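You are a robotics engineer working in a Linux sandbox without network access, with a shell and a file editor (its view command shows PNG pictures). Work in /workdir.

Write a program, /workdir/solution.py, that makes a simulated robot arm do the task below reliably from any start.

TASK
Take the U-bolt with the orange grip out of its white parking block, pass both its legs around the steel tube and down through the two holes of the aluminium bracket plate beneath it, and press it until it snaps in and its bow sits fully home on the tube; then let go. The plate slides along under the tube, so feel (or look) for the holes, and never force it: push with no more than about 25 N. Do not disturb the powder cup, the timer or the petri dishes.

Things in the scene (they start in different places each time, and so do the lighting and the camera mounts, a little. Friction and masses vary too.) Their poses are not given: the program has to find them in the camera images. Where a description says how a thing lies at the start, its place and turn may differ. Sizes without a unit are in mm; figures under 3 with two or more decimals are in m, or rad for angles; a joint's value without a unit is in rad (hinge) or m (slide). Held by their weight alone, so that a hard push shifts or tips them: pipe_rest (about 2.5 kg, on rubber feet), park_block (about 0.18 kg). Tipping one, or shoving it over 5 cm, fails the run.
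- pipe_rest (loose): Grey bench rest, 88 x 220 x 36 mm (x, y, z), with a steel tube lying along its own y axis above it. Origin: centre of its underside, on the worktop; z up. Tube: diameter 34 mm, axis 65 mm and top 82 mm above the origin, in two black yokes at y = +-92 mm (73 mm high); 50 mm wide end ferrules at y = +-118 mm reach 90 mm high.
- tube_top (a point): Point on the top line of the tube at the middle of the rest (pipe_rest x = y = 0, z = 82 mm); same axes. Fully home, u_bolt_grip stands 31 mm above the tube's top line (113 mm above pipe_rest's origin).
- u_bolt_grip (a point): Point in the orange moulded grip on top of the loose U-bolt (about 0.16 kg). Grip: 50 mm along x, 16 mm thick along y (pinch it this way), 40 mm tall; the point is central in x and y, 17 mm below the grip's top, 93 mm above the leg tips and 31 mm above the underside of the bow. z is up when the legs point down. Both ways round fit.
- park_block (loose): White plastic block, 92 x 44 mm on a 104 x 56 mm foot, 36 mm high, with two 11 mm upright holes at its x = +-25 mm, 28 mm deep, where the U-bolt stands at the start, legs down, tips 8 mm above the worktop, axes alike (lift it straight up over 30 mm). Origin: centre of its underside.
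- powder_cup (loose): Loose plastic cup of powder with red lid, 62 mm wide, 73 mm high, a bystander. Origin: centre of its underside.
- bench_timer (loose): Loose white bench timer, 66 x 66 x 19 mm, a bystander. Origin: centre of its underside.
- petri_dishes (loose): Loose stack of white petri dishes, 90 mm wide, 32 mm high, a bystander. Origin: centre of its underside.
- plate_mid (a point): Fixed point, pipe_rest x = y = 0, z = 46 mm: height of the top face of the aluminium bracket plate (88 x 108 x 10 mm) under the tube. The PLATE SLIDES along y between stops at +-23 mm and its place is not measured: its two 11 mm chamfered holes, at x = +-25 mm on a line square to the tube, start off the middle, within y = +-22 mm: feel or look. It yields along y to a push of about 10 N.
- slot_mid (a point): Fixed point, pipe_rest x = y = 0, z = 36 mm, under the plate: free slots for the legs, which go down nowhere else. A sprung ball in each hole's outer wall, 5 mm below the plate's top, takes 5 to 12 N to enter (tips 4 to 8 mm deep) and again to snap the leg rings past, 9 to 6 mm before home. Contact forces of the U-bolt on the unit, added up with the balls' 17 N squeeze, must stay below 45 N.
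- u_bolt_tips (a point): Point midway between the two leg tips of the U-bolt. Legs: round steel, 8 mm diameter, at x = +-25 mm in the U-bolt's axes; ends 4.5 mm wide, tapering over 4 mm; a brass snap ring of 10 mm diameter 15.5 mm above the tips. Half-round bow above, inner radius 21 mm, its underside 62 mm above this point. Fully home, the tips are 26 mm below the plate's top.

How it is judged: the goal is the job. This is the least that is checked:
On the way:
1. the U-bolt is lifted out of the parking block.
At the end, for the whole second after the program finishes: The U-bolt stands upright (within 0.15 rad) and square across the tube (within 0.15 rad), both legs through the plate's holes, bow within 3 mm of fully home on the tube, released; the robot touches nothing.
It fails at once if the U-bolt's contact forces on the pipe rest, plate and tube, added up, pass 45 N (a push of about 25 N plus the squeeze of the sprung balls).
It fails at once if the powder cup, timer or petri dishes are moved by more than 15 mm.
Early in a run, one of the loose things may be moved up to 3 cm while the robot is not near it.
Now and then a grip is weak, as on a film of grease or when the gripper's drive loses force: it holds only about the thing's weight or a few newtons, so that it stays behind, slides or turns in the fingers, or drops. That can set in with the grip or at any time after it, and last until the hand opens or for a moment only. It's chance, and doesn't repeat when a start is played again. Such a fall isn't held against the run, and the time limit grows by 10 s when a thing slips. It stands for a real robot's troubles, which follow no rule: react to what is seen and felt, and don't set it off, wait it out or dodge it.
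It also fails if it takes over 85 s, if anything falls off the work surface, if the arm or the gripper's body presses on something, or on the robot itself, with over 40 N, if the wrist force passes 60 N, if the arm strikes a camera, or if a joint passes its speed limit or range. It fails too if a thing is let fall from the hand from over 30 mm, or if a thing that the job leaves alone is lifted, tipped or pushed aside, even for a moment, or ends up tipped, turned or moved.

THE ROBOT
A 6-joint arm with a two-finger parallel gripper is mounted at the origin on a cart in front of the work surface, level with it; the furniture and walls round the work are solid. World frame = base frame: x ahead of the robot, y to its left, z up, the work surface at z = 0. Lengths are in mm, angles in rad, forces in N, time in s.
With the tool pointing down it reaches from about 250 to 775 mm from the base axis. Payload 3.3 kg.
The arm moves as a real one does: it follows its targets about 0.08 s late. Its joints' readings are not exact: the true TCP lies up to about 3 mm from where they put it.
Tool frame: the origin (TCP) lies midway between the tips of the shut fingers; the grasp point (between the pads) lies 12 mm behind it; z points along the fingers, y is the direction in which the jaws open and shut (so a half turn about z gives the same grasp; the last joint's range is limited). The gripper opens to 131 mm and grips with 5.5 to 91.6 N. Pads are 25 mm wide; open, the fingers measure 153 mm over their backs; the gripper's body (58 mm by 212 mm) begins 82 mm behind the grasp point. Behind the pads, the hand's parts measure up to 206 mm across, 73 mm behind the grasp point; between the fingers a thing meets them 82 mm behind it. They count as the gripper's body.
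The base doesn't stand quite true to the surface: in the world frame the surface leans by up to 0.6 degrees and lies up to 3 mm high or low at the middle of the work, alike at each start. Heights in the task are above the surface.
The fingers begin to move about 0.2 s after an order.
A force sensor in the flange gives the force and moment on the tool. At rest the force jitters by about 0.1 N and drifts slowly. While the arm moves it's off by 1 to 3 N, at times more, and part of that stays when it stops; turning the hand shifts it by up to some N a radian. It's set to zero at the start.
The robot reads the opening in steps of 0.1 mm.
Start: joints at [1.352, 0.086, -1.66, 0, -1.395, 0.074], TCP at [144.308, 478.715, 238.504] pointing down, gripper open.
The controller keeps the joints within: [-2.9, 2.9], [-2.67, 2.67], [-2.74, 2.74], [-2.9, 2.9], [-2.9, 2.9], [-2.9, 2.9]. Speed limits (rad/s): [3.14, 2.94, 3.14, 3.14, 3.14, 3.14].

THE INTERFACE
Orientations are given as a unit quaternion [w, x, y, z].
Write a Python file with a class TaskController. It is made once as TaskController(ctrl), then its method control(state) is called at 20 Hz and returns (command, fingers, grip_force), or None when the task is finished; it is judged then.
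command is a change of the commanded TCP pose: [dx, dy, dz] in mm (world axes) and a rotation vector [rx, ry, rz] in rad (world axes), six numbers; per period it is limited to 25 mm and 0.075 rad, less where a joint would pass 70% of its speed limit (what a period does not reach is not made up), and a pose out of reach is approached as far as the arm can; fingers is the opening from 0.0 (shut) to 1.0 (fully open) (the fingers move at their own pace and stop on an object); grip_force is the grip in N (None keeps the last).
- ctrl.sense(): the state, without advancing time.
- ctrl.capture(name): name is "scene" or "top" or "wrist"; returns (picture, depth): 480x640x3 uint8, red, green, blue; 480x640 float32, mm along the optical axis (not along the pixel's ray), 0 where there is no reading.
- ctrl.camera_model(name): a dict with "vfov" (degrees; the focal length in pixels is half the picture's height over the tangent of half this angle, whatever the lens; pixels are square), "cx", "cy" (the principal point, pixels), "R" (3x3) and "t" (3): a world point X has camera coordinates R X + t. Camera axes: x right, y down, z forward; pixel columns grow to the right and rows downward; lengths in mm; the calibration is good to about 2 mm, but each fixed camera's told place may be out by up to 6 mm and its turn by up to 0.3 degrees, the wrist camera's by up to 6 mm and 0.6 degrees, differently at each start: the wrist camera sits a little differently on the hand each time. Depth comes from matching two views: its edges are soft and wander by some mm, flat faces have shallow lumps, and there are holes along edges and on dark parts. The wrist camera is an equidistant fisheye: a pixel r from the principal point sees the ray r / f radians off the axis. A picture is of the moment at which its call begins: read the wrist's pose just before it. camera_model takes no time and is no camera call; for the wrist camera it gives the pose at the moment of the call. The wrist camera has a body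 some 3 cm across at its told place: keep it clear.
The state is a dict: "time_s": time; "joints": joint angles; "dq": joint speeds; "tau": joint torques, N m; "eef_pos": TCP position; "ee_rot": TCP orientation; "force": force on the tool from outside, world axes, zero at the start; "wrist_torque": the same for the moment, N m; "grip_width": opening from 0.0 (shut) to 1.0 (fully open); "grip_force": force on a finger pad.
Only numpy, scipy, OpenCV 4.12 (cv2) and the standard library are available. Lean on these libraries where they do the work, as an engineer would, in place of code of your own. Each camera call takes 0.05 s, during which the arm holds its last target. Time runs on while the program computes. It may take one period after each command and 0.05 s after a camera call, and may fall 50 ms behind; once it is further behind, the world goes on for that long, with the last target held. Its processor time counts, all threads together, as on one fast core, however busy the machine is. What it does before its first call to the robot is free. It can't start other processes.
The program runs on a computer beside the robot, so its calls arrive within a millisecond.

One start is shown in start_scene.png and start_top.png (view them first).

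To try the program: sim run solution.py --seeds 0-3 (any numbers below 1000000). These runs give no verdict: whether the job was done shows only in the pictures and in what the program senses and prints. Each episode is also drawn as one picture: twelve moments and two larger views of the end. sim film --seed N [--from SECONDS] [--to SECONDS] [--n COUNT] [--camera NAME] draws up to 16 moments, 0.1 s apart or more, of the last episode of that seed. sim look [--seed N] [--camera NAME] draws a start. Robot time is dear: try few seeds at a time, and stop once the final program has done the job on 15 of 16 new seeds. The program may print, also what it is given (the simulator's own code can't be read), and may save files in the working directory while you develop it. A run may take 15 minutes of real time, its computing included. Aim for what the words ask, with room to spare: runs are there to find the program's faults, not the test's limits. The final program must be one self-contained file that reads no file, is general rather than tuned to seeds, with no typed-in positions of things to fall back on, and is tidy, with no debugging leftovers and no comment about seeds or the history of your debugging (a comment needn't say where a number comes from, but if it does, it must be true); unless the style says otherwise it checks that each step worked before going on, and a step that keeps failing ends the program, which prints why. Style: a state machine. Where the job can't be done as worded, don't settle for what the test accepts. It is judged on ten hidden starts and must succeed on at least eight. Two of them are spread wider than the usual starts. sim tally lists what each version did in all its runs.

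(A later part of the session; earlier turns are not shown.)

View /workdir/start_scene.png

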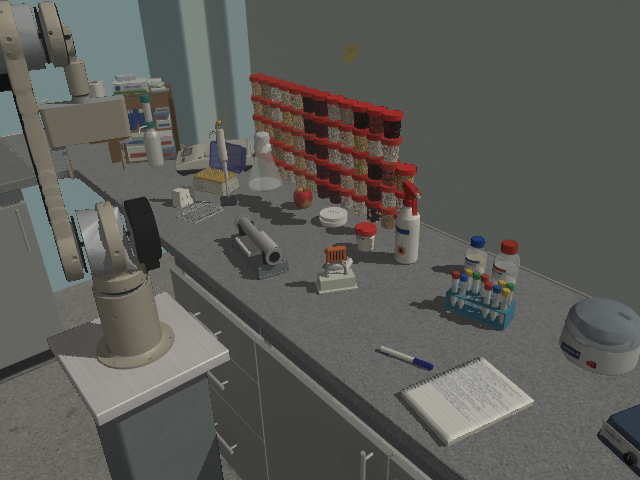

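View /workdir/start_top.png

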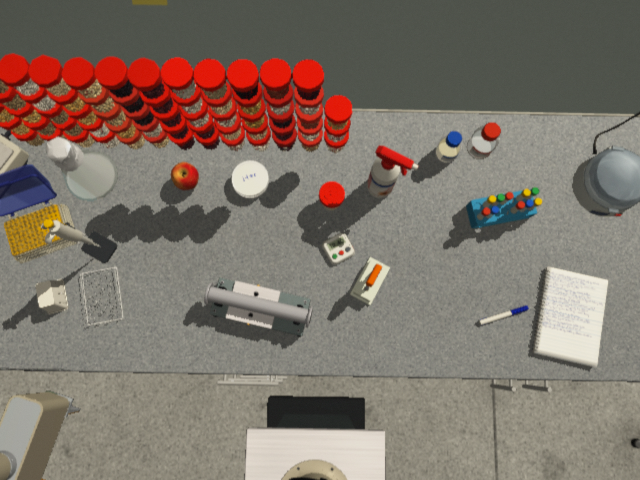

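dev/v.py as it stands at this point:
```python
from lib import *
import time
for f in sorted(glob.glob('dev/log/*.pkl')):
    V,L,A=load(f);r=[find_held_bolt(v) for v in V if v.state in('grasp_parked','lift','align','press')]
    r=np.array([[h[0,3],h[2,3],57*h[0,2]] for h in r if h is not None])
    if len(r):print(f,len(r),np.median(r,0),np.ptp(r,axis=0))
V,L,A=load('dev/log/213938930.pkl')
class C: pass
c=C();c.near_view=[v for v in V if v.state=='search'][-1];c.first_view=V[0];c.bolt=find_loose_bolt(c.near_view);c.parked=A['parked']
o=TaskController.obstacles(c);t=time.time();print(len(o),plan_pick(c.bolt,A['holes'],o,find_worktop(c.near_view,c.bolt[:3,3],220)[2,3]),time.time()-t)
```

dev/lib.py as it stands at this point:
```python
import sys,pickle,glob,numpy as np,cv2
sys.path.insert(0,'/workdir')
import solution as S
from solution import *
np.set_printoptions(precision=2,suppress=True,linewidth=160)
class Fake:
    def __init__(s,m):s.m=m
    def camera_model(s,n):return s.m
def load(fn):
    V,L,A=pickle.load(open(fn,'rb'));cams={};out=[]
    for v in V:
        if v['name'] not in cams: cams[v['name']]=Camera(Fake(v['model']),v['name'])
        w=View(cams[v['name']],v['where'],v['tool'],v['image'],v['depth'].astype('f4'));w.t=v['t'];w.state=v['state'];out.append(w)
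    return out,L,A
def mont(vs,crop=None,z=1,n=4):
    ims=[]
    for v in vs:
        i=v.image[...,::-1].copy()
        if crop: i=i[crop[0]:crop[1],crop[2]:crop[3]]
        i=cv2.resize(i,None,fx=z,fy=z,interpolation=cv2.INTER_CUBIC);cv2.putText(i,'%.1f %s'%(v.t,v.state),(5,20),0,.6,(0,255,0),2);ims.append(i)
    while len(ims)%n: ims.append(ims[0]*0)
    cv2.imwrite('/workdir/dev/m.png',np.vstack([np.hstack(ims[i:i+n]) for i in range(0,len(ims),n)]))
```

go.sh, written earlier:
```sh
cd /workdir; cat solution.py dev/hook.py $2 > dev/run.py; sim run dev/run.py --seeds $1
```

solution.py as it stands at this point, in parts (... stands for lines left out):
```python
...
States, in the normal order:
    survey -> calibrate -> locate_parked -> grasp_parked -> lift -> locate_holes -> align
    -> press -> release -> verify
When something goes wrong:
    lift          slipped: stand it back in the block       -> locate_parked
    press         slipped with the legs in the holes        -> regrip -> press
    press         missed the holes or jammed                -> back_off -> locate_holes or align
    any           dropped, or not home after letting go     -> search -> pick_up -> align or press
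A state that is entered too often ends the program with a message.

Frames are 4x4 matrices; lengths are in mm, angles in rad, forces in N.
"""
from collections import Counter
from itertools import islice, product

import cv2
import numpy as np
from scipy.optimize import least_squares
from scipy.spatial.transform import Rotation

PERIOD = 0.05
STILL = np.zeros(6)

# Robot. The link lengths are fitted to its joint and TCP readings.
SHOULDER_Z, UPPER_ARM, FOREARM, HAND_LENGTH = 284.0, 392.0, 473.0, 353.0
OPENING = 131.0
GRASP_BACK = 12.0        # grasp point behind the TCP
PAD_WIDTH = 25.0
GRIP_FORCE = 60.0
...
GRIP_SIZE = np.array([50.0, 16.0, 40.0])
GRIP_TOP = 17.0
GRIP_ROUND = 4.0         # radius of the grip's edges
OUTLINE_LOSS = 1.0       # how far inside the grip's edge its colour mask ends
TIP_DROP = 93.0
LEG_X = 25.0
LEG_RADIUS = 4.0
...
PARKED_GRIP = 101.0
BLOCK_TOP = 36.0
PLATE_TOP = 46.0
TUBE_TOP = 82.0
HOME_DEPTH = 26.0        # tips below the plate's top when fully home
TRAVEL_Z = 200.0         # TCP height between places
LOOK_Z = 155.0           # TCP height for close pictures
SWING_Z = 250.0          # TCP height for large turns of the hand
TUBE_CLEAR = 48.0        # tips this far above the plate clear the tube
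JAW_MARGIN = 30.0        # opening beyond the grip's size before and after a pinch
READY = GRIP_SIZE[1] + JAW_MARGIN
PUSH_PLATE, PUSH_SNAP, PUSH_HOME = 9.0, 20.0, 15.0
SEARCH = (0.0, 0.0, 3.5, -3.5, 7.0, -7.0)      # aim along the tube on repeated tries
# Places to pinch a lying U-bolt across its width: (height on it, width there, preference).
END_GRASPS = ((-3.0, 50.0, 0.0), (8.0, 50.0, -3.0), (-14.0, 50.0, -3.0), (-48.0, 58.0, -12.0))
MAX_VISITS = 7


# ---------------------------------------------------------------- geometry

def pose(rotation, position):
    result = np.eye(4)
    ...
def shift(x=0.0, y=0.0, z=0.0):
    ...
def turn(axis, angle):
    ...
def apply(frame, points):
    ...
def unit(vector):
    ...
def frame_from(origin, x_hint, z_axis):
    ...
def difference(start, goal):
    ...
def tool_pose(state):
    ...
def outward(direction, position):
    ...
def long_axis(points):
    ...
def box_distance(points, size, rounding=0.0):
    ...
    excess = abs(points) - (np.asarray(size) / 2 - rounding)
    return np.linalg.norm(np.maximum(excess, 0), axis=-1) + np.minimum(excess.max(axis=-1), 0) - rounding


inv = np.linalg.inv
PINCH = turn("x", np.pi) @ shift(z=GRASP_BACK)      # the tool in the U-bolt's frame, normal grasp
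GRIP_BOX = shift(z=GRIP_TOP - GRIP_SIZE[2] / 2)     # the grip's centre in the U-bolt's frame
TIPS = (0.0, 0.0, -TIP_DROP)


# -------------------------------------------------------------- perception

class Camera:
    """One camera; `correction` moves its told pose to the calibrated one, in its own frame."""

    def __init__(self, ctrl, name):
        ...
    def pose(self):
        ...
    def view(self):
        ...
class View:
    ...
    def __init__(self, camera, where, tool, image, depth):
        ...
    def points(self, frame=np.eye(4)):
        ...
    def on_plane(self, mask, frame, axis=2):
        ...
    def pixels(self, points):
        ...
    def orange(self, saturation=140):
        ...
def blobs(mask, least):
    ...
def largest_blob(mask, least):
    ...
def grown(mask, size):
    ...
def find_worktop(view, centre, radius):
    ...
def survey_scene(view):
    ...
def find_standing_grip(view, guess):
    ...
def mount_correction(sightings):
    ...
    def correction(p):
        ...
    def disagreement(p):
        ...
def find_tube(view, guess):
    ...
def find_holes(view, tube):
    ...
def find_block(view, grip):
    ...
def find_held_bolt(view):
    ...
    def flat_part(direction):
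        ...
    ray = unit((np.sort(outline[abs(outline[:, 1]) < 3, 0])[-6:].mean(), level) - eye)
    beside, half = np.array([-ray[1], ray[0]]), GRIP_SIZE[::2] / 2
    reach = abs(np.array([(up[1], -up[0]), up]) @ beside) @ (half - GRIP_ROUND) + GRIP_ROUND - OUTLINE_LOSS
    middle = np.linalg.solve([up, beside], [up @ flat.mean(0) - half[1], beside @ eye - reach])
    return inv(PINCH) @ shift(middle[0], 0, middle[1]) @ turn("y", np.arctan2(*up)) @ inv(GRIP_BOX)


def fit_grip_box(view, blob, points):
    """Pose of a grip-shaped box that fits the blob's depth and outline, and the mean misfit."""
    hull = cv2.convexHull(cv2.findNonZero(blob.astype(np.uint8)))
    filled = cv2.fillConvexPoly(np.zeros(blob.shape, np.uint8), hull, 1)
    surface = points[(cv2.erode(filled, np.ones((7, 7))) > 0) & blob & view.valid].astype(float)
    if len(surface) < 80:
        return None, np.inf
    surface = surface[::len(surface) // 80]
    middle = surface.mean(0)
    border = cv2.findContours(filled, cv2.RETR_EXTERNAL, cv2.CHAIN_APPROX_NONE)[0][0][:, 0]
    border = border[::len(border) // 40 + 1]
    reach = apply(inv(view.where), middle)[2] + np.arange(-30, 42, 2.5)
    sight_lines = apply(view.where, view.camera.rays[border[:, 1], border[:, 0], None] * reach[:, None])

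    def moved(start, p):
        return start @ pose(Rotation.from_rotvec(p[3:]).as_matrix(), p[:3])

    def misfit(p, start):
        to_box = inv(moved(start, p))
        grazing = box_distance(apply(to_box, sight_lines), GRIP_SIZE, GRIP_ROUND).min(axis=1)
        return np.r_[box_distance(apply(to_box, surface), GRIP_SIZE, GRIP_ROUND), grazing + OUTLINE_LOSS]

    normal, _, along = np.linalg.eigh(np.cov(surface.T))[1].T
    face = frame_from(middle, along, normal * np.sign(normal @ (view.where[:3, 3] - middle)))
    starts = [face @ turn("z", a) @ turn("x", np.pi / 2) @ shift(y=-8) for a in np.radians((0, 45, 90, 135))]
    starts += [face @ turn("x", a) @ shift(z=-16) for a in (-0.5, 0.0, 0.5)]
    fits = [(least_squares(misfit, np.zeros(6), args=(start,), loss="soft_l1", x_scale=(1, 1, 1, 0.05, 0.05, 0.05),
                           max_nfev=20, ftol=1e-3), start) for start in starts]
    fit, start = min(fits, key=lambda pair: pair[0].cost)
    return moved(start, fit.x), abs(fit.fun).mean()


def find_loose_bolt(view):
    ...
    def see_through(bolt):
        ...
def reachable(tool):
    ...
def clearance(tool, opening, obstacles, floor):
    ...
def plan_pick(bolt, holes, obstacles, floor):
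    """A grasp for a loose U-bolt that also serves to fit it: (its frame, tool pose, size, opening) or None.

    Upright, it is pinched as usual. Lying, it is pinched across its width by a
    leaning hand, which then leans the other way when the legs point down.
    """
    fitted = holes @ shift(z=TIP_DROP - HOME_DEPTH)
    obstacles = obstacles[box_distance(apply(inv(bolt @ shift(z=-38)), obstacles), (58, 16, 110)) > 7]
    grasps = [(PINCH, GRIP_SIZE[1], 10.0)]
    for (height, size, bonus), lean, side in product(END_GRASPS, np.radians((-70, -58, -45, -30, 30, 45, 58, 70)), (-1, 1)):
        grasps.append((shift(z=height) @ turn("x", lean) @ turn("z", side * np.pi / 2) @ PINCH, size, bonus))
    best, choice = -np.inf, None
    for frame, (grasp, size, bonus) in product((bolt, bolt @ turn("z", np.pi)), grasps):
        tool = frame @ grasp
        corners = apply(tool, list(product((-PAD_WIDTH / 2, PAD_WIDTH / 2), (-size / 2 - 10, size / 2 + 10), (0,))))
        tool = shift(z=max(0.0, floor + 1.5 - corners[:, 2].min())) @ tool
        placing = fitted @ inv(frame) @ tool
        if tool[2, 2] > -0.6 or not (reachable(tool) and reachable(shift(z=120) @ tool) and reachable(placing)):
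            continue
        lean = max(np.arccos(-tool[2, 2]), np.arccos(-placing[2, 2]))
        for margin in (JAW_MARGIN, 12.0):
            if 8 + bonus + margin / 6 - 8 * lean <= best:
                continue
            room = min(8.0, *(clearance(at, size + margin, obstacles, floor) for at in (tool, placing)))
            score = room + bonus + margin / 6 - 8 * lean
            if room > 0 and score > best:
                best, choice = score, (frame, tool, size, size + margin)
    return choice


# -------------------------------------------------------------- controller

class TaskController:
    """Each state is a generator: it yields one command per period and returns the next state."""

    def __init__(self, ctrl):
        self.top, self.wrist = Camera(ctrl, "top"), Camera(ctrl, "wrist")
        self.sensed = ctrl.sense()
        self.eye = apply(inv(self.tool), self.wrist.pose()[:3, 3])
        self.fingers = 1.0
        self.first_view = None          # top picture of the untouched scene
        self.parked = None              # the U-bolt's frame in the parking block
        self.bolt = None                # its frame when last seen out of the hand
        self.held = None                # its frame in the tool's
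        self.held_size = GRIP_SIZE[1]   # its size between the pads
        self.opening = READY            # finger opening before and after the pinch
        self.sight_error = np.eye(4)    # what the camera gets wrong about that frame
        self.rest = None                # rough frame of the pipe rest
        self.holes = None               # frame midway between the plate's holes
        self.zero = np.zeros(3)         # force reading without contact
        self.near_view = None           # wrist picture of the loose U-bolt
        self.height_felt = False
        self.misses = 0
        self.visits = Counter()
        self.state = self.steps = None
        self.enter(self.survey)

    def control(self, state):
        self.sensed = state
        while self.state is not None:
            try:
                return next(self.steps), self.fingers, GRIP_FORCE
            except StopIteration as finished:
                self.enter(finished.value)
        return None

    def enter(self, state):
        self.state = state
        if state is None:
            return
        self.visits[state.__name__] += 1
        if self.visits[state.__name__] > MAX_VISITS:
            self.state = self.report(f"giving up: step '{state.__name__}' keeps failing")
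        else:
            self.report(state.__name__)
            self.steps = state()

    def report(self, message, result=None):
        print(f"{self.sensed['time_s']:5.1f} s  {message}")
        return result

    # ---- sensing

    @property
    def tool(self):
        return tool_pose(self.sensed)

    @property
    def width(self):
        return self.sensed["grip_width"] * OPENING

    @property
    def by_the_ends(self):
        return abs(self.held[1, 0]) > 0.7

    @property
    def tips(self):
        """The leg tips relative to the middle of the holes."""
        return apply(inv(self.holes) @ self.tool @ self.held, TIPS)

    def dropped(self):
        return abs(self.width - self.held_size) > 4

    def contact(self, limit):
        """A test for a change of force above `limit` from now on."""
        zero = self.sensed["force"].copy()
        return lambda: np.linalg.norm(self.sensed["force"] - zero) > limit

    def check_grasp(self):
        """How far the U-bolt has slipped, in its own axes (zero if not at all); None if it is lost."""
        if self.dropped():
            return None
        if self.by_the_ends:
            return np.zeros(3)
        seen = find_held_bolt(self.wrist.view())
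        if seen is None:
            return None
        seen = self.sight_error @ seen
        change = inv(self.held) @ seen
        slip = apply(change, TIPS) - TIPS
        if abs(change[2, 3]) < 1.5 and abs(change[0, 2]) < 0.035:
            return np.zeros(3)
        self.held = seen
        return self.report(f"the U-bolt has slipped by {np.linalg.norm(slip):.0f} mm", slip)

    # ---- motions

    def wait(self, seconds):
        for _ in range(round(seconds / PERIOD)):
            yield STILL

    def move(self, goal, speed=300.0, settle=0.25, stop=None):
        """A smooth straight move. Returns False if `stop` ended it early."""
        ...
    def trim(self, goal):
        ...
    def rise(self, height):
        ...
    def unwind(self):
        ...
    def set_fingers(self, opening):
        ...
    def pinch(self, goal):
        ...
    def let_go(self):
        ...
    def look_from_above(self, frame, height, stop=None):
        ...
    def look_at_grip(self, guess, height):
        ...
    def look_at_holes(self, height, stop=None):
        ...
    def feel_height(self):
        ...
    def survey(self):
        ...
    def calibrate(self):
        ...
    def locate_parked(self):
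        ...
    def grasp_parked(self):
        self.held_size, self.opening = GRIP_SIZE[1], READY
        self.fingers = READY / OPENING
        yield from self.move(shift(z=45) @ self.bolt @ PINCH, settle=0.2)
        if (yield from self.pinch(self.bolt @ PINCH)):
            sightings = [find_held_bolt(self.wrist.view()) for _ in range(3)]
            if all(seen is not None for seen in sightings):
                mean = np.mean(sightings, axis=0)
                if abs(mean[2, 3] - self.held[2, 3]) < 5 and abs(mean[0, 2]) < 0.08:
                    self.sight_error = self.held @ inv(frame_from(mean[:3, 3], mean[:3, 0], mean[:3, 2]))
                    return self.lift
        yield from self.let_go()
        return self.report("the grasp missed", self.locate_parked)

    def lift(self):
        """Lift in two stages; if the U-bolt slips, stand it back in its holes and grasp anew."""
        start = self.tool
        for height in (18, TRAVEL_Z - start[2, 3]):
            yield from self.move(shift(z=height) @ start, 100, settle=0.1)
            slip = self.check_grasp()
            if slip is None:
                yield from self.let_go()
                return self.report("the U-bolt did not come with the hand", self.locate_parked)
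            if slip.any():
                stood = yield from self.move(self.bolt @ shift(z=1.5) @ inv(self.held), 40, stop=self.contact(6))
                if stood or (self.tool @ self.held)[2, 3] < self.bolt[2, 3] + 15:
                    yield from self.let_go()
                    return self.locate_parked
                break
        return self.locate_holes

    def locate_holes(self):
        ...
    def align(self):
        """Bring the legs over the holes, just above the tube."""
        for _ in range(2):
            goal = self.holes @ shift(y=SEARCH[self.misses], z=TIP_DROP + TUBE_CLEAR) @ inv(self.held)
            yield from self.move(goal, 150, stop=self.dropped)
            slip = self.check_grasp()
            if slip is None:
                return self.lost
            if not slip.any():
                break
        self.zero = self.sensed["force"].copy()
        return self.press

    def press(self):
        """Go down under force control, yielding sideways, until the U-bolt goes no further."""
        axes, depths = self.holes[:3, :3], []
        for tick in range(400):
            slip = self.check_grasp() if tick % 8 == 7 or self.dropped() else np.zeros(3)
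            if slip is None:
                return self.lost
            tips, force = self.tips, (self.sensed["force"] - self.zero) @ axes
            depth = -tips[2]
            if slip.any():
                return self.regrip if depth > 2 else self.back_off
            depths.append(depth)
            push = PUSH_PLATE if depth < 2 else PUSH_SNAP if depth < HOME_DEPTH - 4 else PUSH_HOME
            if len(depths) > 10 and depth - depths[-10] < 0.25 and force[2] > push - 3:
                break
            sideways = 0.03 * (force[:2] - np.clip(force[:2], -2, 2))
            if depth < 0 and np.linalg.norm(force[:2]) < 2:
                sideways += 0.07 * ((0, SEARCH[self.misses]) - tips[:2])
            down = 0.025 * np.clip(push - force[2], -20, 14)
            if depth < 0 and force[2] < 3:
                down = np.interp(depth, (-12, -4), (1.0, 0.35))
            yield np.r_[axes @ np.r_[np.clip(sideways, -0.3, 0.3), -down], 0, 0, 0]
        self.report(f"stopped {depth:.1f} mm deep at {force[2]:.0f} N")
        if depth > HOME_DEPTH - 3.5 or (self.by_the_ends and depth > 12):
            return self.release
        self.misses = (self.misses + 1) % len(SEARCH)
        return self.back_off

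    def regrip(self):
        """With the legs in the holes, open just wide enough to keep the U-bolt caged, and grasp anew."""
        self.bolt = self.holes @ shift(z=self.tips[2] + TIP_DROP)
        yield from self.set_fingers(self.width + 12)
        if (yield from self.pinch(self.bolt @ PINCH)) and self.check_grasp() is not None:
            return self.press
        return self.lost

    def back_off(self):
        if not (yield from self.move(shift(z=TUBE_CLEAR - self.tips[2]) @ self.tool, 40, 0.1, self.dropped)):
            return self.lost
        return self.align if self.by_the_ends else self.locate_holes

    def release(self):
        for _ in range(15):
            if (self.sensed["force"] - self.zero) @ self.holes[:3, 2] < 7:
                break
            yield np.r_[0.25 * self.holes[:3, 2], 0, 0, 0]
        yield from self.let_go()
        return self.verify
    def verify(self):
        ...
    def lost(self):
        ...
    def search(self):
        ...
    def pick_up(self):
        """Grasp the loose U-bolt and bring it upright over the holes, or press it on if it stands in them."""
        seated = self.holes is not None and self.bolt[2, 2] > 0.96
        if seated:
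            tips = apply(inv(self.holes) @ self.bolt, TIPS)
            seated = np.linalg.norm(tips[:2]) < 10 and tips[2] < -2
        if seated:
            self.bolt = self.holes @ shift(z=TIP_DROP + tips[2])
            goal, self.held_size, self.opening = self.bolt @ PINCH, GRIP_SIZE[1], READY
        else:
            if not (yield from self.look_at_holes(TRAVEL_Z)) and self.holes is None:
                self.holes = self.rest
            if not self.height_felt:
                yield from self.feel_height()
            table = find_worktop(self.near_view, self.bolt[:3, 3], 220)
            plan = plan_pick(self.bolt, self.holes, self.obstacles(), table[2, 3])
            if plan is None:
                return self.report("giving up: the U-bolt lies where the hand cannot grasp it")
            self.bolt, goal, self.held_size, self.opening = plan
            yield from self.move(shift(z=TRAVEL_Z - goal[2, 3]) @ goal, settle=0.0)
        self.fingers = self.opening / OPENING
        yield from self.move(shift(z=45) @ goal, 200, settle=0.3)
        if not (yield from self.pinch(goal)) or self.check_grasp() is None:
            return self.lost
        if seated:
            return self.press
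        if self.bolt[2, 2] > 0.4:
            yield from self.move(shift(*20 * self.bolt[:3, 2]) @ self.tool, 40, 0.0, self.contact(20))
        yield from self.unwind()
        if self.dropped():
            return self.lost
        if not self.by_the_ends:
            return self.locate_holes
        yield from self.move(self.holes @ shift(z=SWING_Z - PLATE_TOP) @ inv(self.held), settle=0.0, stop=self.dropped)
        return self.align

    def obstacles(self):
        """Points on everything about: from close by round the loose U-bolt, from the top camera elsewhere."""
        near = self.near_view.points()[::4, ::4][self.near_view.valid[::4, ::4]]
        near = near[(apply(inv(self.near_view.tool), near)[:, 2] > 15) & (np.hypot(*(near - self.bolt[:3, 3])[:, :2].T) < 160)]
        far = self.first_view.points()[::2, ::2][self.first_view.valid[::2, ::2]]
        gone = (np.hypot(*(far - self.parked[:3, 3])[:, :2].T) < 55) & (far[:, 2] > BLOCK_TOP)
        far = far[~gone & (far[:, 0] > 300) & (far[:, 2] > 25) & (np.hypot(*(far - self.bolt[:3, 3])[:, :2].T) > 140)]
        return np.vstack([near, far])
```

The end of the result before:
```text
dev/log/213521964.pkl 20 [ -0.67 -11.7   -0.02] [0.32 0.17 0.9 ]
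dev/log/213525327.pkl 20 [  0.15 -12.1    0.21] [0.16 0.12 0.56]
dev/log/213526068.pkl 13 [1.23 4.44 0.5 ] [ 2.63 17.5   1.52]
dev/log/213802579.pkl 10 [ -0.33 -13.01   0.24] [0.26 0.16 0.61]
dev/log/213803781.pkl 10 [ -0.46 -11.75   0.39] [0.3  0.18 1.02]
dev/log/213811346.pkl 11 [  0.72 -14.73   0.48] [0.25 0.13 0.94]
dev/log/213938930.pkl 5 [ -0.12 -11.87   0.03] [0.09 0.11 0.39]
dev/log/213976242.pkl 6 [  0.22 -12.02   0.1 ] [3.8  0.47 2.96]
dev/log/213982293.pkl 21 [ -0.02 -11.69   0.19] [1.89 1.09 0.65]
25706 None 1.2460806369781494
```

```bash
cd /workdir; cat >> dev/v.py <<'E'
fl=find_worktop(c.near_view,c.bolt[:3,3],220)[2,3];bolt=c.bolt
o=o[box_distance(apply(inv(bolt @ shift(z=-38)), o), (58, 16, 110)) > 7]
for fl_,h,lean,side in product((0,1),(-3,-48),(-70,-58,-45,45,58,70),(-1,1)):
    fr=bolt@turn('z',np.pi*fl_);tool=fr@shift(z=h)@turn('x',np.radians(lean))@turn('z',side*np.pi/2)@PINCH
    if tool[2,2]>-.6:continue
    tool=shift(z=fl+1.5+12.5*abs(tool[2,0])-tool[2,3])@tool
    pl=A['holes']@shift(z=67)@inv(fr)@tool;w=62 if h==-3 else 70
    print(fl_,h,lean,side,reachable(tool),reachable(pl),np.linalg.norm(apply(tool,(0,0,-353))-(0,0,284)).round(),np.linalg.norm(apply(pl,(0,0,-353))-(0,0,284)).round(),round(clearance(tool,w,o,fl),1),round(clearance(pl,w,o,fl),1))
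E
python3 dev/v.py | tail -25
```

```text
25706 None 1.2276029586791992
0 -3 45 -1 False True 204.0 731.0 -26.8 36.2
0 -3 45 1 False True 204.0 731.0 -26.8 36.2
0 -3 58 -1 False True 252.0 755.0 -9.1 35.5
0 -3 58 1 False True 252.0 755.0 -9.1 35.5
0 -3 70 -1 True True 310.0 776.0 -9.1 30.3
0 -3 70 1 True True 310.0 776.0 -9.1 30.3
0 -48 45 -1 False True 234.0 730.0 -9.1 4.9
0 -48 45 1 False True 234.0 730.0 -11.0 4.9
0 -48 58 -1 True True 288.0 759.0 -9.1 -1.5
0 -48 58 1 True True 288.0 759.0 -9.1 -1.5
0 -48 70 -1 True True 348.0 783.0 0.6 -10.4
0 -48 70 1 True True 348.0 783.0 0.6 -10.4
1 -3 -70 -1 True True 310.0 624.0 -9.1 27.8
1 -3 -70 1 True True 310.0 624.0 -9.1 27.8
1 -3 -58 -1 False True 252.0 615.0 -9.1 31.5
1 -3 -58 1 False True 252.0 615.0 -9.1 31.5
1 -3 -45 -1 False True 204.0 610.0 -26.8 29.8
1 -3 -45 1 False True 204.0 610.0 -26.8 29.8
1 -48 -70 -1 True True 348.0 631.0 0.6 -9.5
1 -48 -70 1 True True 348.0 631.0 0.6 -9.5
1 -48 -58 -1 True True 288.0 617.0 -9.1 -2.1
1 -48 -58 1 True True 288.0 617.0 -9.1 -2.1
1 -48 -45 -1 False True 234.0 607.0 -11.0 6.1
1 -48 -45 1 False True 234.0 607.0 -9.1 6.1
```

```bash
cd /workdir; cat > dev/weak.py <<'E'
_c2=TaskController.control;_S={}
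def _c3(self,st):
    r=_c2(self,st)
    if r is None: return r
    if self.state.__name__=='press' and not self.visits['regrip']: return r[0],r[1],5.5
    return r
TaskController.control=_c3
E
(echo "DROP_STATE='press';DROP_AT=0.1"; cat dev/drop.py) > dev/d2.py;(echo "DROP_STATE='align';DROP_AT=0.3"; cat dev/drop.py) > dev/d3.py; sh dev/go.sh 9-9 dev/weak.py;  sh dev/go.sh 12-13 dev/d2.py; sh dev/go.sh 14-14 dev/d3.py
```

```text
seed 9: ran (31.62 s, 0.23 s of it while the program computed)
  peaks (forces smoothed over 0.04 s; joint_speed as a share of its limit): {'wrist_N': 11.69, 'joint_speed': 0.43}
  printed:
      0.0 s  survey
      0.0 s  calibrate
      5.7 s  locate_parked
      6.5 s  grasp_parked
      9.6 s  lift
     11.7 s  locate_holes
       holes [ 0.47 19.2 ] [624.54 254.24  46.18]
     13.4 s  align
     14.6 s  press
     15.0 s  the U-bolt has slipped by 7 mm
     15.0 s  back_off
     15.7 s  locate_holes
       holes [ 0.34 17.63] [624.39 254.34  46.15]
     17.1 s  align
     18.2 s  press
     27.5 s  stopped 26.9 mm deep at 13 N
     27.5 s  release
     29.4 s  verify
     30.3 s  done: the U-bolt is home to within 0.0 mm
    /workdir/dev/log/214139416.pkl
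seed 9 drawn, picture: /workdir/pics/film_14_9.png
1 run
seed 12: ran (31.82 s, 0.37 s of it while the program computed)
  peaks (forces smoothed over 0.04 s; joint_speed as a share of its limit): {'wrist_N': 13.29, 'joint_speed': 0.41}
  printed:
      0.0 s  survey
      0.0 s  calibrate
      5.8 s  locate_parked
      6.6 s  grasp_parked
      9.6 s  lift
     11.6 s  locate_holes
       holes [0.25 9.56] [434.46 282.23  49.  ]
     14.6 s  align
     15.7 s  press
     16.1 s  lost
     16.1 s  the U-bolt is no longer in the hand
     16.6 s  search
       loose [433.1  280.59 115.89] z [-0.02 -0.07  1.  ] x [-0.97  0.24 -0.  ]
     18.7 s  pick_up
     22.7 s  press
     24.4 s  the U-bolt has slipped by 4 mm
     24.4 s  regrip
     26.5 s  press
     27.3 s  stopped 27.4 mm deep at 13 N
     27.3 s  release
     29.6 s  verify
     30.5 s  done: the U-bolt is home to within 0.8 mm
    /workdir/dev/log/214197774.pkl
seed 13: ran (53.06 s, 0.61 s of it while the program computed)
  peaks (forces smoothed over 0.04 s; joint_speed as a share of its limit): {'wrist_N': 12.23, 'joint_speed': 0.47}
  printed:
      0.0 s  survey
      0.0 s  calibrate
      5.8 s  locate_parked
      6.7 s  grasp_parked
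      9.7 s  lift
     11.7 s  locate_holes
       holes [0.34 8.26] [513.13 114.72  48.15]
     13.4 s  align
     14.4 s  press
     14.8 s  lost
     14.8 s  the U-bolt is no longer in the hand
     15.3 s  search
       loose [408.13 225.15  12.67] z [0.03 1.   0.07] x [-1.    0.03  0.01]
       loose [406.22 223.48  11.81] z [0.04 1.   0.07] x [-1.    0.04 -0.01]
     18.2 s  pick_up
       holes [ 0.39 11.56] [513.33 114.41  48.14]
       plan tool z [-0.02 -0.66 -0.75] x [ 0.04  0.75 -0.66] [405.91 212.57   8.43] floor -1.7 holes [513.33 114.41  44.03]
     36.8 s  align
     37.8 s  press
     44.8 s  stopped 23.7 mm deep at 13 N
     44.8 s  release
     50.6 s  verify
     51.7 s  done: the U-bolt is home to within 0.3 mm
    /workdir/dev/log/214211927.pkl
seed 12 drawn, picture: /workdir/pics/film_16_12.png
seed 13 drawn, picture: /workdir/pics/film_16_13.png
2 run
seed 14: ran (24.79 s, 0.44 s of it while the program computed)
  peaks (forces smoothed over 0.04 s; joint_speed as a share of its limit): {'wrist_N': 7.91, 'joint_speed': 0.44}
  printed:
      0.0 s  survey
      0.0 s  calibrate
      6.0 s  locate_parked
      6.8 s  grasp_parked
      9.9 s  lift
     12.0 s  locate_holes
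       holes [-0.21 17.02] [503.75 152.59  46.78]
     14.3 s  align
     14.9 s  lost
     14.9 s  the U-bolt is no longer in the hand
     15.4 s  search
       loose [364.73 222.43  24.72] z [-0.96  0.26 -0.04] x [-0.17 -0.73 -0.66]
       loose [363.52 220.58  23.07] z [-0.96  0.26  0.01] x [0.2  0.68 0.7 ]
     18.0 s  pick_up
       holes [-0.13 16.06] [503.6  152.53  46.69]
     23.5 s  giving up: the U-bolt lies where the hand cannot grasp it
    /workdir/dev/log/214254371.pkl
seed 14 drawn, picture: /workdir/pics/film_17_14.png
1 run
```

```bash
cd /workdir; cat > dev/v.py <<'E'
from lib import *
V,L,A=load('dev/log/214254371.pkl');V2,L,A=load('dev/log/214211927.pkl');V3,L,A=load('dev/log/214197774.pkl')
mont([v for v in V+V2+V3 if v.state in('search',)]+[V2[-1]],n=3)
E
python3 dev/v.py
```

View /workdir/dev/m.png

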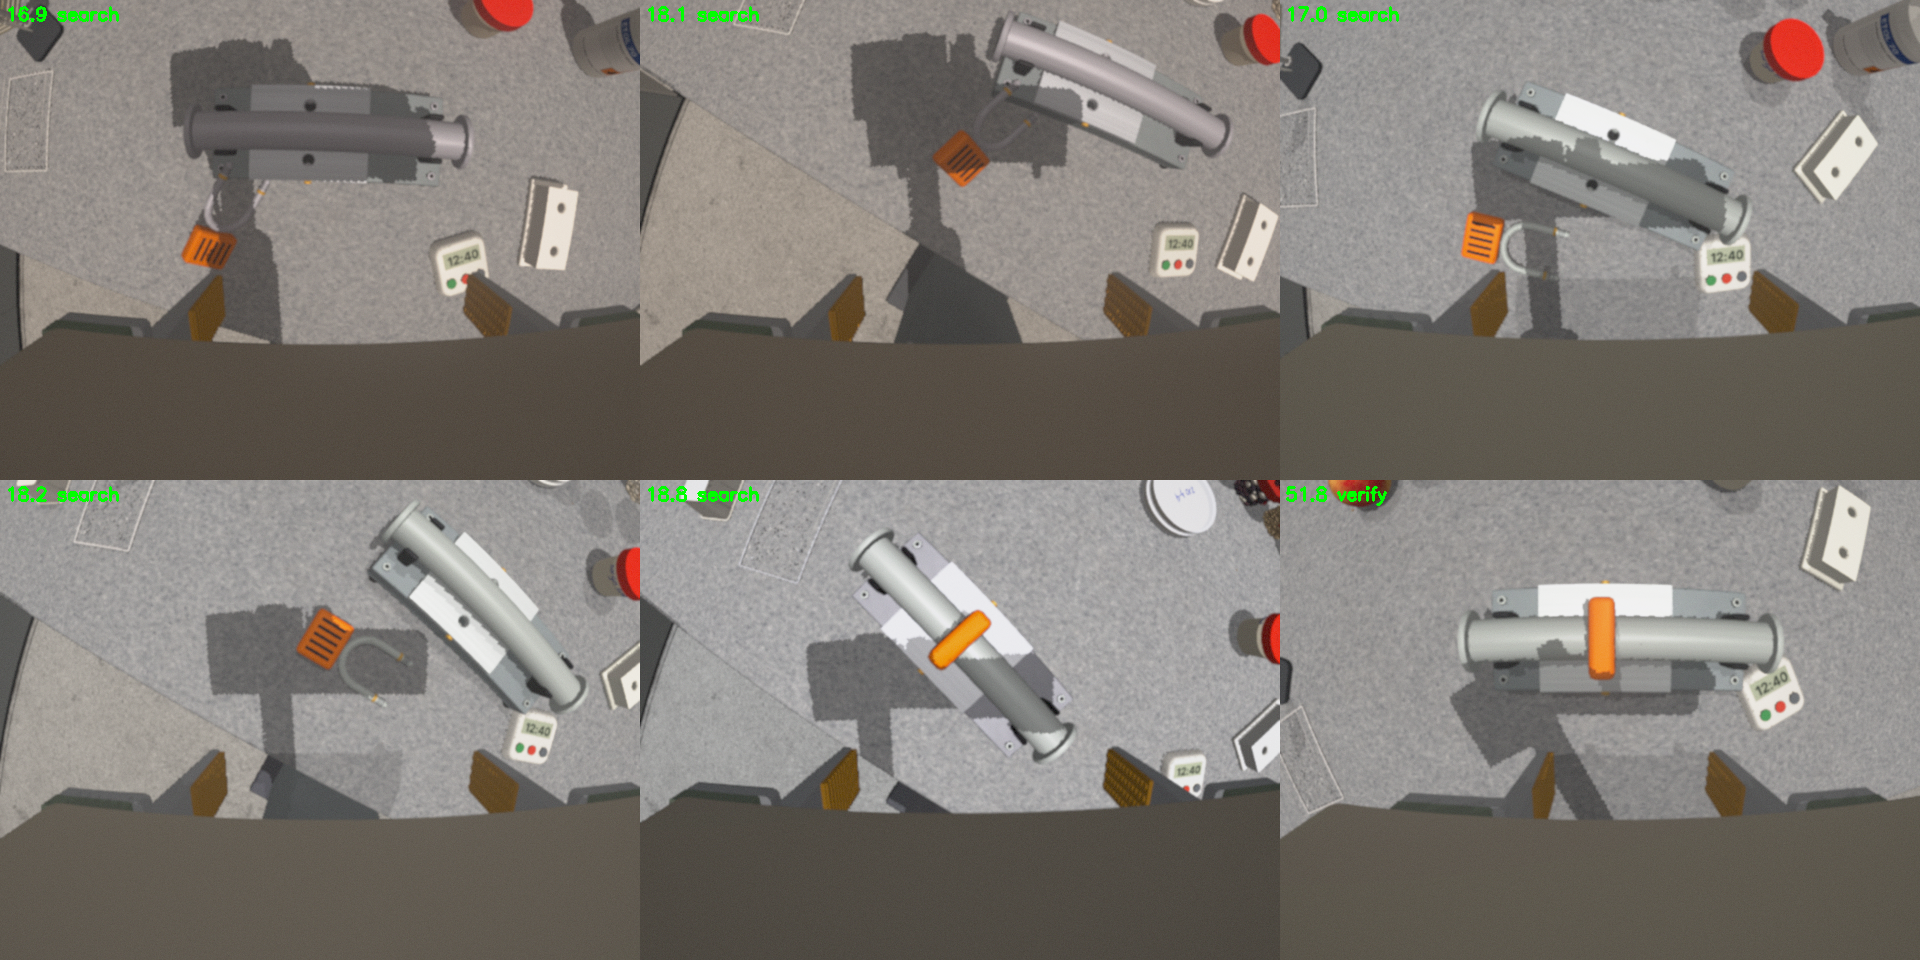

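```bash
cd /workdir; python3 - <<'E'
s=open('solution.py').read()
def rep(a,b):
    global s
    assert s.count(a)==1,a
    s=s.replace(a,b)
rep("    obstacles = obstacles[box_distance(apply(inv(bolt @ shift(z=-38)), obstacles), (58, 16, 110)) > 7]\n","")
rep("        return np.vstack([near, far])\n","        near = near[box_distance(apply(inv(self.bolt @ shift(z=-38)), near), (58, 16, 110)) > 7]\n        return np.vstack([near, far])\n")
rep('"""Points on everything about: from close by round the loose U-bolt, from the top camera elsewhere."""','"""Points on everything but the U-bolt: from the wrist camera round it, from the top camera elsewhere."""')
rep('''# -------------------------------------------------------------- controller
''','''def plan_pull(bolt, obstacles, floor):
    """A grasp from straight above on a lying U-bolt and a clear place to lay it: (pick, place, opening) or None."""
    along = unit((*bolt[:2, 2], 0))
    jaws = abs(np.cross(along, (0, 0, 1)) @ bolt[:3, :3])
    options = []
    for (height, size, bonus), sign, margin in product(END_GRASPS + ((-68.0, 58.0, -14.0),), (1, -1), (JAW_MARGIN, 12.0)):
        spot = apply(bolt, (0, 0, height))
        tool = frame_from((*spot[:2], max(spot[2] - GRASP_BACK, floor + 1.5)), sign * along, (0, 0, -1))
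        opening = jaws[:2] @ (size, GRIP_SIZE[1]) + margin
        room = clearance(tool, opening, obstacles, floor) if reachable(tool) else -1
        if room > 0:
            options.append((min(room, 8) + bonus / 2 + margin / 6, tool, opening))
    if not options:
        return None
    _, pick, opening = max(options, key=lambda option: option[0])

    spots = np.array(list(product(range(410, 571, 20), range(-320, 321, 20))), float)
    room = KDTree(obstacles[obstacles[:, 2] > floor + 10][:, :2]).query(spots)[0]
    spot = spots[np.argmax(np.minimum(room, 140) - 0.05 * np.linalg.norm(spots - pick[:2, 3], axis=1))]
    side = np.copysign(1, np.cross(pick[:3, 3], pick[:3, 0])[2])
    place = frame_from((*spot, floor + 1.5), (-side * spot[1], side * spot[0], 0), (0, 0, -1))
    return pick, place @ shift(x=(inv(pick) @ bolt @ shift(z=-35))[0, 3] * -1), opening


# -------------------------------------------------------------- controller
''')
rep("place @ shift(x=(inv(pick) @ bolt @ shift(z=-35))[0, 3] * -1)","place @ shift(x=-apply(inv(pick) @ bolt, BOLT_MIDDLE)[0])")
rep("TIPS = (0.0, 0.0, -TIP_DROP)\n","TIPS = (0.0, 0.0, -TIP_DROP)\nBOLT_MIDDLE = (0.0, 0.0, (GRIP_TOP - TIP_DROP) / 2)\n")
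rep("self.bolt @ shift(z=-38)","self.bolt @ shift(*BOLT_MIDDLE)")
rep("from scipy.spatial.transform","from scipy.spatial import KDTree\nfrom scipy.spatial.transform")
rep("""            if not (yield from self.look_at_holes(TRAVEL_Z)) and self.holes is None:
                self.holes = self.rest
            if not self.height_felt:
                yield from self.feel_height()
            table = find_worktop(self.near_view, self.bolt[:3, 3], 220)
            plan = plan_pick(self.bolt, self.holes, self.obstacles(), table[2, 3])
            if plan is None:
                return self.report("giving up: the U-bolt lies where the hand cannot grasp it")
""","""            if not self.height_felt:
                if not (yield from self.look_at_holes(TRAVEL_Z)) and self.holes is None:
                    self.holes = self.rest
                yield from self.feel_height()
            plan = plan_pick(self.bolt, self.holes, *self.surroundings())
            if plan is None:
                return self.report("the U-bolt lies awkwardly", self.pull_clear)
""")
a=s.index("    def obstacles(self)");ob=s[a:];s=s[:a]
ob=ob.replace("def obstacles","def surroundings").replace("return np.vstack([near, far])","return np.vstack([near, far]), find_worktop(self.near_view, self.bolt[:3, 3], 220)[2, 3]").replace('"""Points on everything but the U-bolt: from the wrist camera round it, from the top camera elsewhere."""','"""Points on everything but the loose U-bolt, and the height of the worktop beside it."""')
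rep("    # ---- motions\n",ob+"\n    # ---- motions\n")
s+='''    def pull_clear(self):
        """Lay the U-bolt down where there is room for a leaning hand."""
        plan = plan_pull(self.bolt, *self.surroundings())
        if plan is None:
            return self.report("giving up: the U-bolt lies where the hand cannot grasp it")
        pick, place, self.opening = plan
        self.fingers = self.opening / OPENING
        yield from self.move(shift(z=LOOK_Z - pick[2, 3]) @ pick, settle=0.0)
        yield from self.move(shift(z=45) @ pick, 200)
        yield from self.move(pick, 50, stop=self.contact(7))
        yield from self.set_fingers(0)
        if self.width > LEG_RADIUS:
            yield from self.rise(LOOK_Z - 15)
            yield from self.move(shift(z=LOOK_Z - 15) @ place, settle=0.0)
            yield from self.move(shift(z=55) @ place, 150, settle=0.1)
            yield from self.move(place, 30, settle=0.1, stop=self.contact(5))
            self.bolt = place @ inv(pick) @ self.bolt
        yield from self.set_fingers(self.opening)
        return self.search
'''
rep("""            if slip.any():
                return self.regrip if depth > 2 else self.back_off
""","""            if slip.any() and depth > 2:
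                return self.regrip
            if slip[2] > 1 or abs(slip[0]) > 3:
                return self.back_off
""")
rep("-> search -> pick_up -> align or press\n","-> search -> pick_up -> align or press\n    pick_up       no room for the grasp                     -> pull_clear -> search\n")
open('solution.py','w').write(s)
E
sh dev/go.sh 14-14 dev/d3.py; sh dev/go.sh 10-10 dev/d1.py
```

```text
seed 14: stopped at 85.00 s: out of time (85.0 s, 2.98 s of it while the program computed)
  peaks (forces smoothed over 0.04 s; joint_speed as a share of its limit): {'wrist_N': 13.2, 'joint_speed': 0.46}
  printed:
      0.0 s  survey
      0.0 s  calibrate
      6.0 s  locate_parked
      6.8 s  grasp_parked
      9.9 s  lift
     11.9 s  locate_holes
       holes [-0.14 17.13] [503.83 152.64  46.77]
     14.2 s  align
     14.8 s  lost
     14.8 s  the U-bolt is no longer in the hand
     15.3 s  search
       loose [308.93 152.71  11.14] z [ 1.    0.06 -0.07] x [ 0.06 -1.    0.  ]
       loose [302.17 150.39  10.21] z [-1.   -0.04  0.06] x [-0.04  1.    0.01]
     18.0 s  pick_up
       holes [-0.34 16.01] [503.6  152.51  46.67]
     23.7 s  the U-bolt lies awkwardly
     23.7 s  pull_clear
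     35.8 s  search
       loose [ 431.44 -248.23    7.97] z [0.56 0.82 0.07] x [-0.83  0.56 -0.  ]
     40.0 s  pick_up
       plan tool z [-0.15 -0.23 -0.96] x [-0.54 -0.79  0.28] [ 421.77 -262.54    3.94] floor -1.1 holes [503.6  152.51  44.04]
     55.1 s  align
     56.0 s  press
     59.2 s  stopped -2.1 mm deep at 8 N
     59.2 s  back_off
     60.7 s  align
     61.3 s  press
     64.4 s  stopped -2.2 mm deep at 8 N
     64.4 s  back_off
     65.9 s  align
     66.5 s  press
     69.6 s  stopped -2.4 mm deep at 9 N
     69.6 s  back_off
     71.1 s  align
     71.7 s  press
     78.6 s  stopped 23.4 mm deep at 14 N
     78.6 s  release
     84.2 s  verify
seed 14 drawn, picture: /workdir/pics/film_18_14.png
1 run
seed 10: ran (83.45 s, 1.35 s of it while the program computed)
  peaks (forces smoothed over 0.04 s; joint_speed as a share of its limit): {'wrist_N': 12.43, 'joint_speed': 0.57}
  printed:
      0.0 s  survey
      0.0 s  calibrate
      4.7 s  locate_parked
      5.6 s  grasp_parked
      8.7 s  lift
     10.8 s  locate_holes
     11.4 s  lost
     11.4 s  the U-bolt is no longer in the hand
     12.0 s  search
       loose [335.26 124.21   4.59] z [ 0.86  0.51 -0.07] x [ 0.51 -0.86 -0.02]
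       loose [331.15 120.78   4.28] z [-0.85 -0.52  0.08] x [-0.52  0.86 -0.  ]
     14.2 s  pick_up
       holes [ 0.08 16.84] [ 538.45 -306.78   41.52]
     19.9 s  the U-bolt lies awkwardly
     19.9 s  pull_clear
     31.8 s  search
       loose [537.41  85.15   7.1 ] z [ 0.19 -0.98  0.07] x [-0.98 -0.19  0.01]
     36.0 s  pick_up
       plan tool z [-0.1   0.46 -0.88] x [ 0.16 -0.87 -0.47] [535.6   93.6    5.71] floor -2.2 holes [ 538.45 -306.78   44.75]
     48.7 s  align
     49.6 s  press
     53.6 s  stopped 1.6 mm deep at 8 N
     53.6 s  back_off
     55.2 s  align
     55.7 s  press
     59.7 s  stopped 1.7 mm deep at 8 N
     59.7 s  back_off
     61.3 s  align
     61.8 s  press
     65.6 s  stopped 1.3 mm deep at 8 N
     65.6 s  back_off
     67.2 s  align
     67.8 s  press
     75.6 s  stopped 27.3 mm deep at 13 N
     75.6 s  release
     80.9 s  verify
     82.0 s  done: the U-bolt is home to within 0.4 mm
    /workdir/dev/log/214474936.pkl
seed 10 drawn, picture: /workdir/pics/film_19_10.png
1 run
```

```bash
cd /workdir; python3 - <<'E'
s=open('solution.py').read()
def rep(a,b):
    global s
    assert s.count(a)==1,a
    s=s.replace(a,b)
rep('''def fit_grip_box(''','''def find_sideways_bolt(view, expected):
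    """The frame in the tool's of a U-bolt held across its width, set right by the grip's broad face."""
    box = view.tool @ expected @ GRIP_BOX
    side = np.sign(apply(inv(box), view.where[:3, 3])[1])
    points = view.points(box) - (0, side * GRIP_SIZE[1] / 2, 0)
    face = points[view.orange() & view.valid & (abs(points) < (18, 8, 14)).all(axis=2)]
    if len(face) < 300:
        return expected
    design = np.c_[np.ones(len(face)), face[:, 2]]
    offset, slope = least_squares(lambda p: design @ p - face[:, 1], (np.median(face[:, 1]), 0.0),
                                  loss="cauchy", f_scale=0.4).x
    return expected @ GRIP_BOX @ shift(y=offset) @ turn("x", -np.arctan(slope)) @ inv(GRIP_BOX)


def fit_grip_box(''')
rep('''        """Bring the legs over the holes, just above the tube."""
''','''        """Bring the legs over the holes, just above the tube."""
        if self.by_the_ends:
            self.held = find_sideways_bolt(self.wrist.view(), self.held)
''')
rep("""@ inv(self.held), settle=0.0, stop=self.dropped)
        return self.align""","""@ inv(self.held), stop=self.dropped)
        return self.align""")
rep("""    def back_off(self):
""","""    def back_off(self):
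        \"\"\"After a miss, try a little further along the tube, or rise and look again.\"\"\"
        if self.by_the_ends and self.tips[2] < 8:
            yield from self.move(shift(z=6 - self.tips[2]) @ self.tool, 40, 0.0)
            yield from self.move(self.holes @ shift(y=SEARCH[self.misses], z=TIP_DROP + 6) @ inv(self.held))
            return self.press
""")
rep("SEARCH = (0.0, 0.0, 3.5, -3.5, 7.0, -7.0) ","SEARCH = (0.0, 3.0, -3.0, 6.5, -6.5)      ")
rep("""        yield from self.let_go()
        return self.verify
""","""        if self.sensed["time_s"] > LAST_CHECK:
            yield from self.set_fingers(self.opening)
            yield from self.move(self.tool @ shift(z=-45), 150)
            return self.report("pressed home and released; no time is left to check it by eye")
        yield from self.let_go()
        return self.verify
""")
rep("MAX_VISITS = 7","LAST_CHECK = 74.0        # s; after this there is no time to look at the result\nMAX_VISITS = 7")
open('solution.py','w').write(s)
open('dev/hook.py','a').write('''
_fs=find_sideways_bolt
def find_sideways_bolt(v,e):
    r=_fs(v,e);c=inv(e)@r;print('   sideways',c[:3,3],apply(c,TIPS)-TIPS);return r
''')
E
sh dev/go.sh 14-14 dev/d3.py; sh dev/go.sh 10-10 dev/d1.py
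```

```text
seed 14: ran (68.13 s, 1.48 s of it while the program computed)
  peaks (forces smoothed over 0.04 s; joint_speed as a share of its limit): {'wrist_N': 12.08, 'joint_speed': 0.7}
  printed:
      0.0 s  survey
      0.0 s  calibrate
      6.0 s  locate_parked
      6.8 s  grasp_parked
      9.9 s  lift
     11.9 s  locate_holes
       holes [-0.14 17.13] [503.83 152.64  46.77]
     14.2 s  align
     14.8 s  lost
     14.8 s  the U-bolt is no longer in the hand
     15.3 s  search
       loose [308.93 152.71  11.14] z [ 1.    0.06 -0.07] x [ 0.06 -1.    0.  ]
       loose [302.07 150.35  10.25] z [-1.   -0.05  0.07] x [ 0.05 -1.   -0.01]
     18.0 s  pick_up
       holes [-0.24 15.54] [503.62 152.55  46.69]
     23.7 s  the U-bolt lies awkwardly
     23.7 s  pull_clear
     36.0 s  search
       loose [ 431.52 -248.3     8.01] z [0.57 0.82 0.06] x [ 0.82 -0.57 -0.  ]
     40.1 s  pick_up
       plan tool z [-0.27 -0.39 -0.88] x [ 0.5   0.72 -0.48] [ 426.52 -255.5     6.47] floor -1.1 holes [503.62 152.55  44.06]
     52.1 s  align
       sideways [-0.   0.2 -0. ] [-0.    0.16  0.  ]
     53.1 s  press
     60.2 s  stopped 23.0 mm deep at 12 N
     60.2 s  release
     65.8 s  verify
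     66.7 s  done: the U-bolt is home to within 0.4 mm
    /workdir/dev/log/214584806.pkl
seed 14 drawn, picture: /workdir/pics/film_20_14.png
1 run
seed 10: ran (51.88 s, 0.53 s of it while the program computed)
  peaks (forces smoothed over 0.04 s; joint_speed as a share of its limit): {'wrist_N': 12.26, 'joint_speed': 0.51}
  printed:
      0.0 s  survey
      0.0 s  calibrate
      4.7 s  locate_parked
      5.5 s  grasp_parked
      8.6 s  lift
     10.7 s  locate_holes
     11.4 s  lost
     11.4 s  the U-bolt is no longer in the hand
     11.9 s  search
       loose [323.99 149.1    4.79] z [ 0.89  0.45 -0.09] x [-0.45  0.89  0.  ]
       loose [319.33 145.66   4.26] z [-0.89 -0.46  0.06] x [-0.46  0.89 -0.  ]
     14.1 s  pick_up
       holes [ 0.1  16.92] [ 538.39 -306.74   41.49]
       plan tool z [ 0.25  0.13 -0.96] x [0.85 0.44 0.29] [334.79 153.66   3.11] floor -2.0 holes [ 538.39 -306.74   44.66]
     30.3 s  align
       sideways [ 0.   -0.03 -0.01] [ 0.   -6.92  0.25]
     31.3 s  press
     35.0 s  stopped 0.8 mm deep at 8 N
     35.0 s  back_off
     36.0 s  press
     37.4 s  stopped 0.0 mm deep at 8 N
     37.4 s  back_off
     38.4 s  press
     43.6 s  stopped 25.8 mm deep at 13 N
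     43.6 s  release
     49.4 s  verify
     50.5 s  done: the U-bolt is home to within 0.4 mm
    /workdir/dev/log/214654299.pkl
seed 10 drawn, picture: /workdir/pics/film_21_10.png
1 run
```

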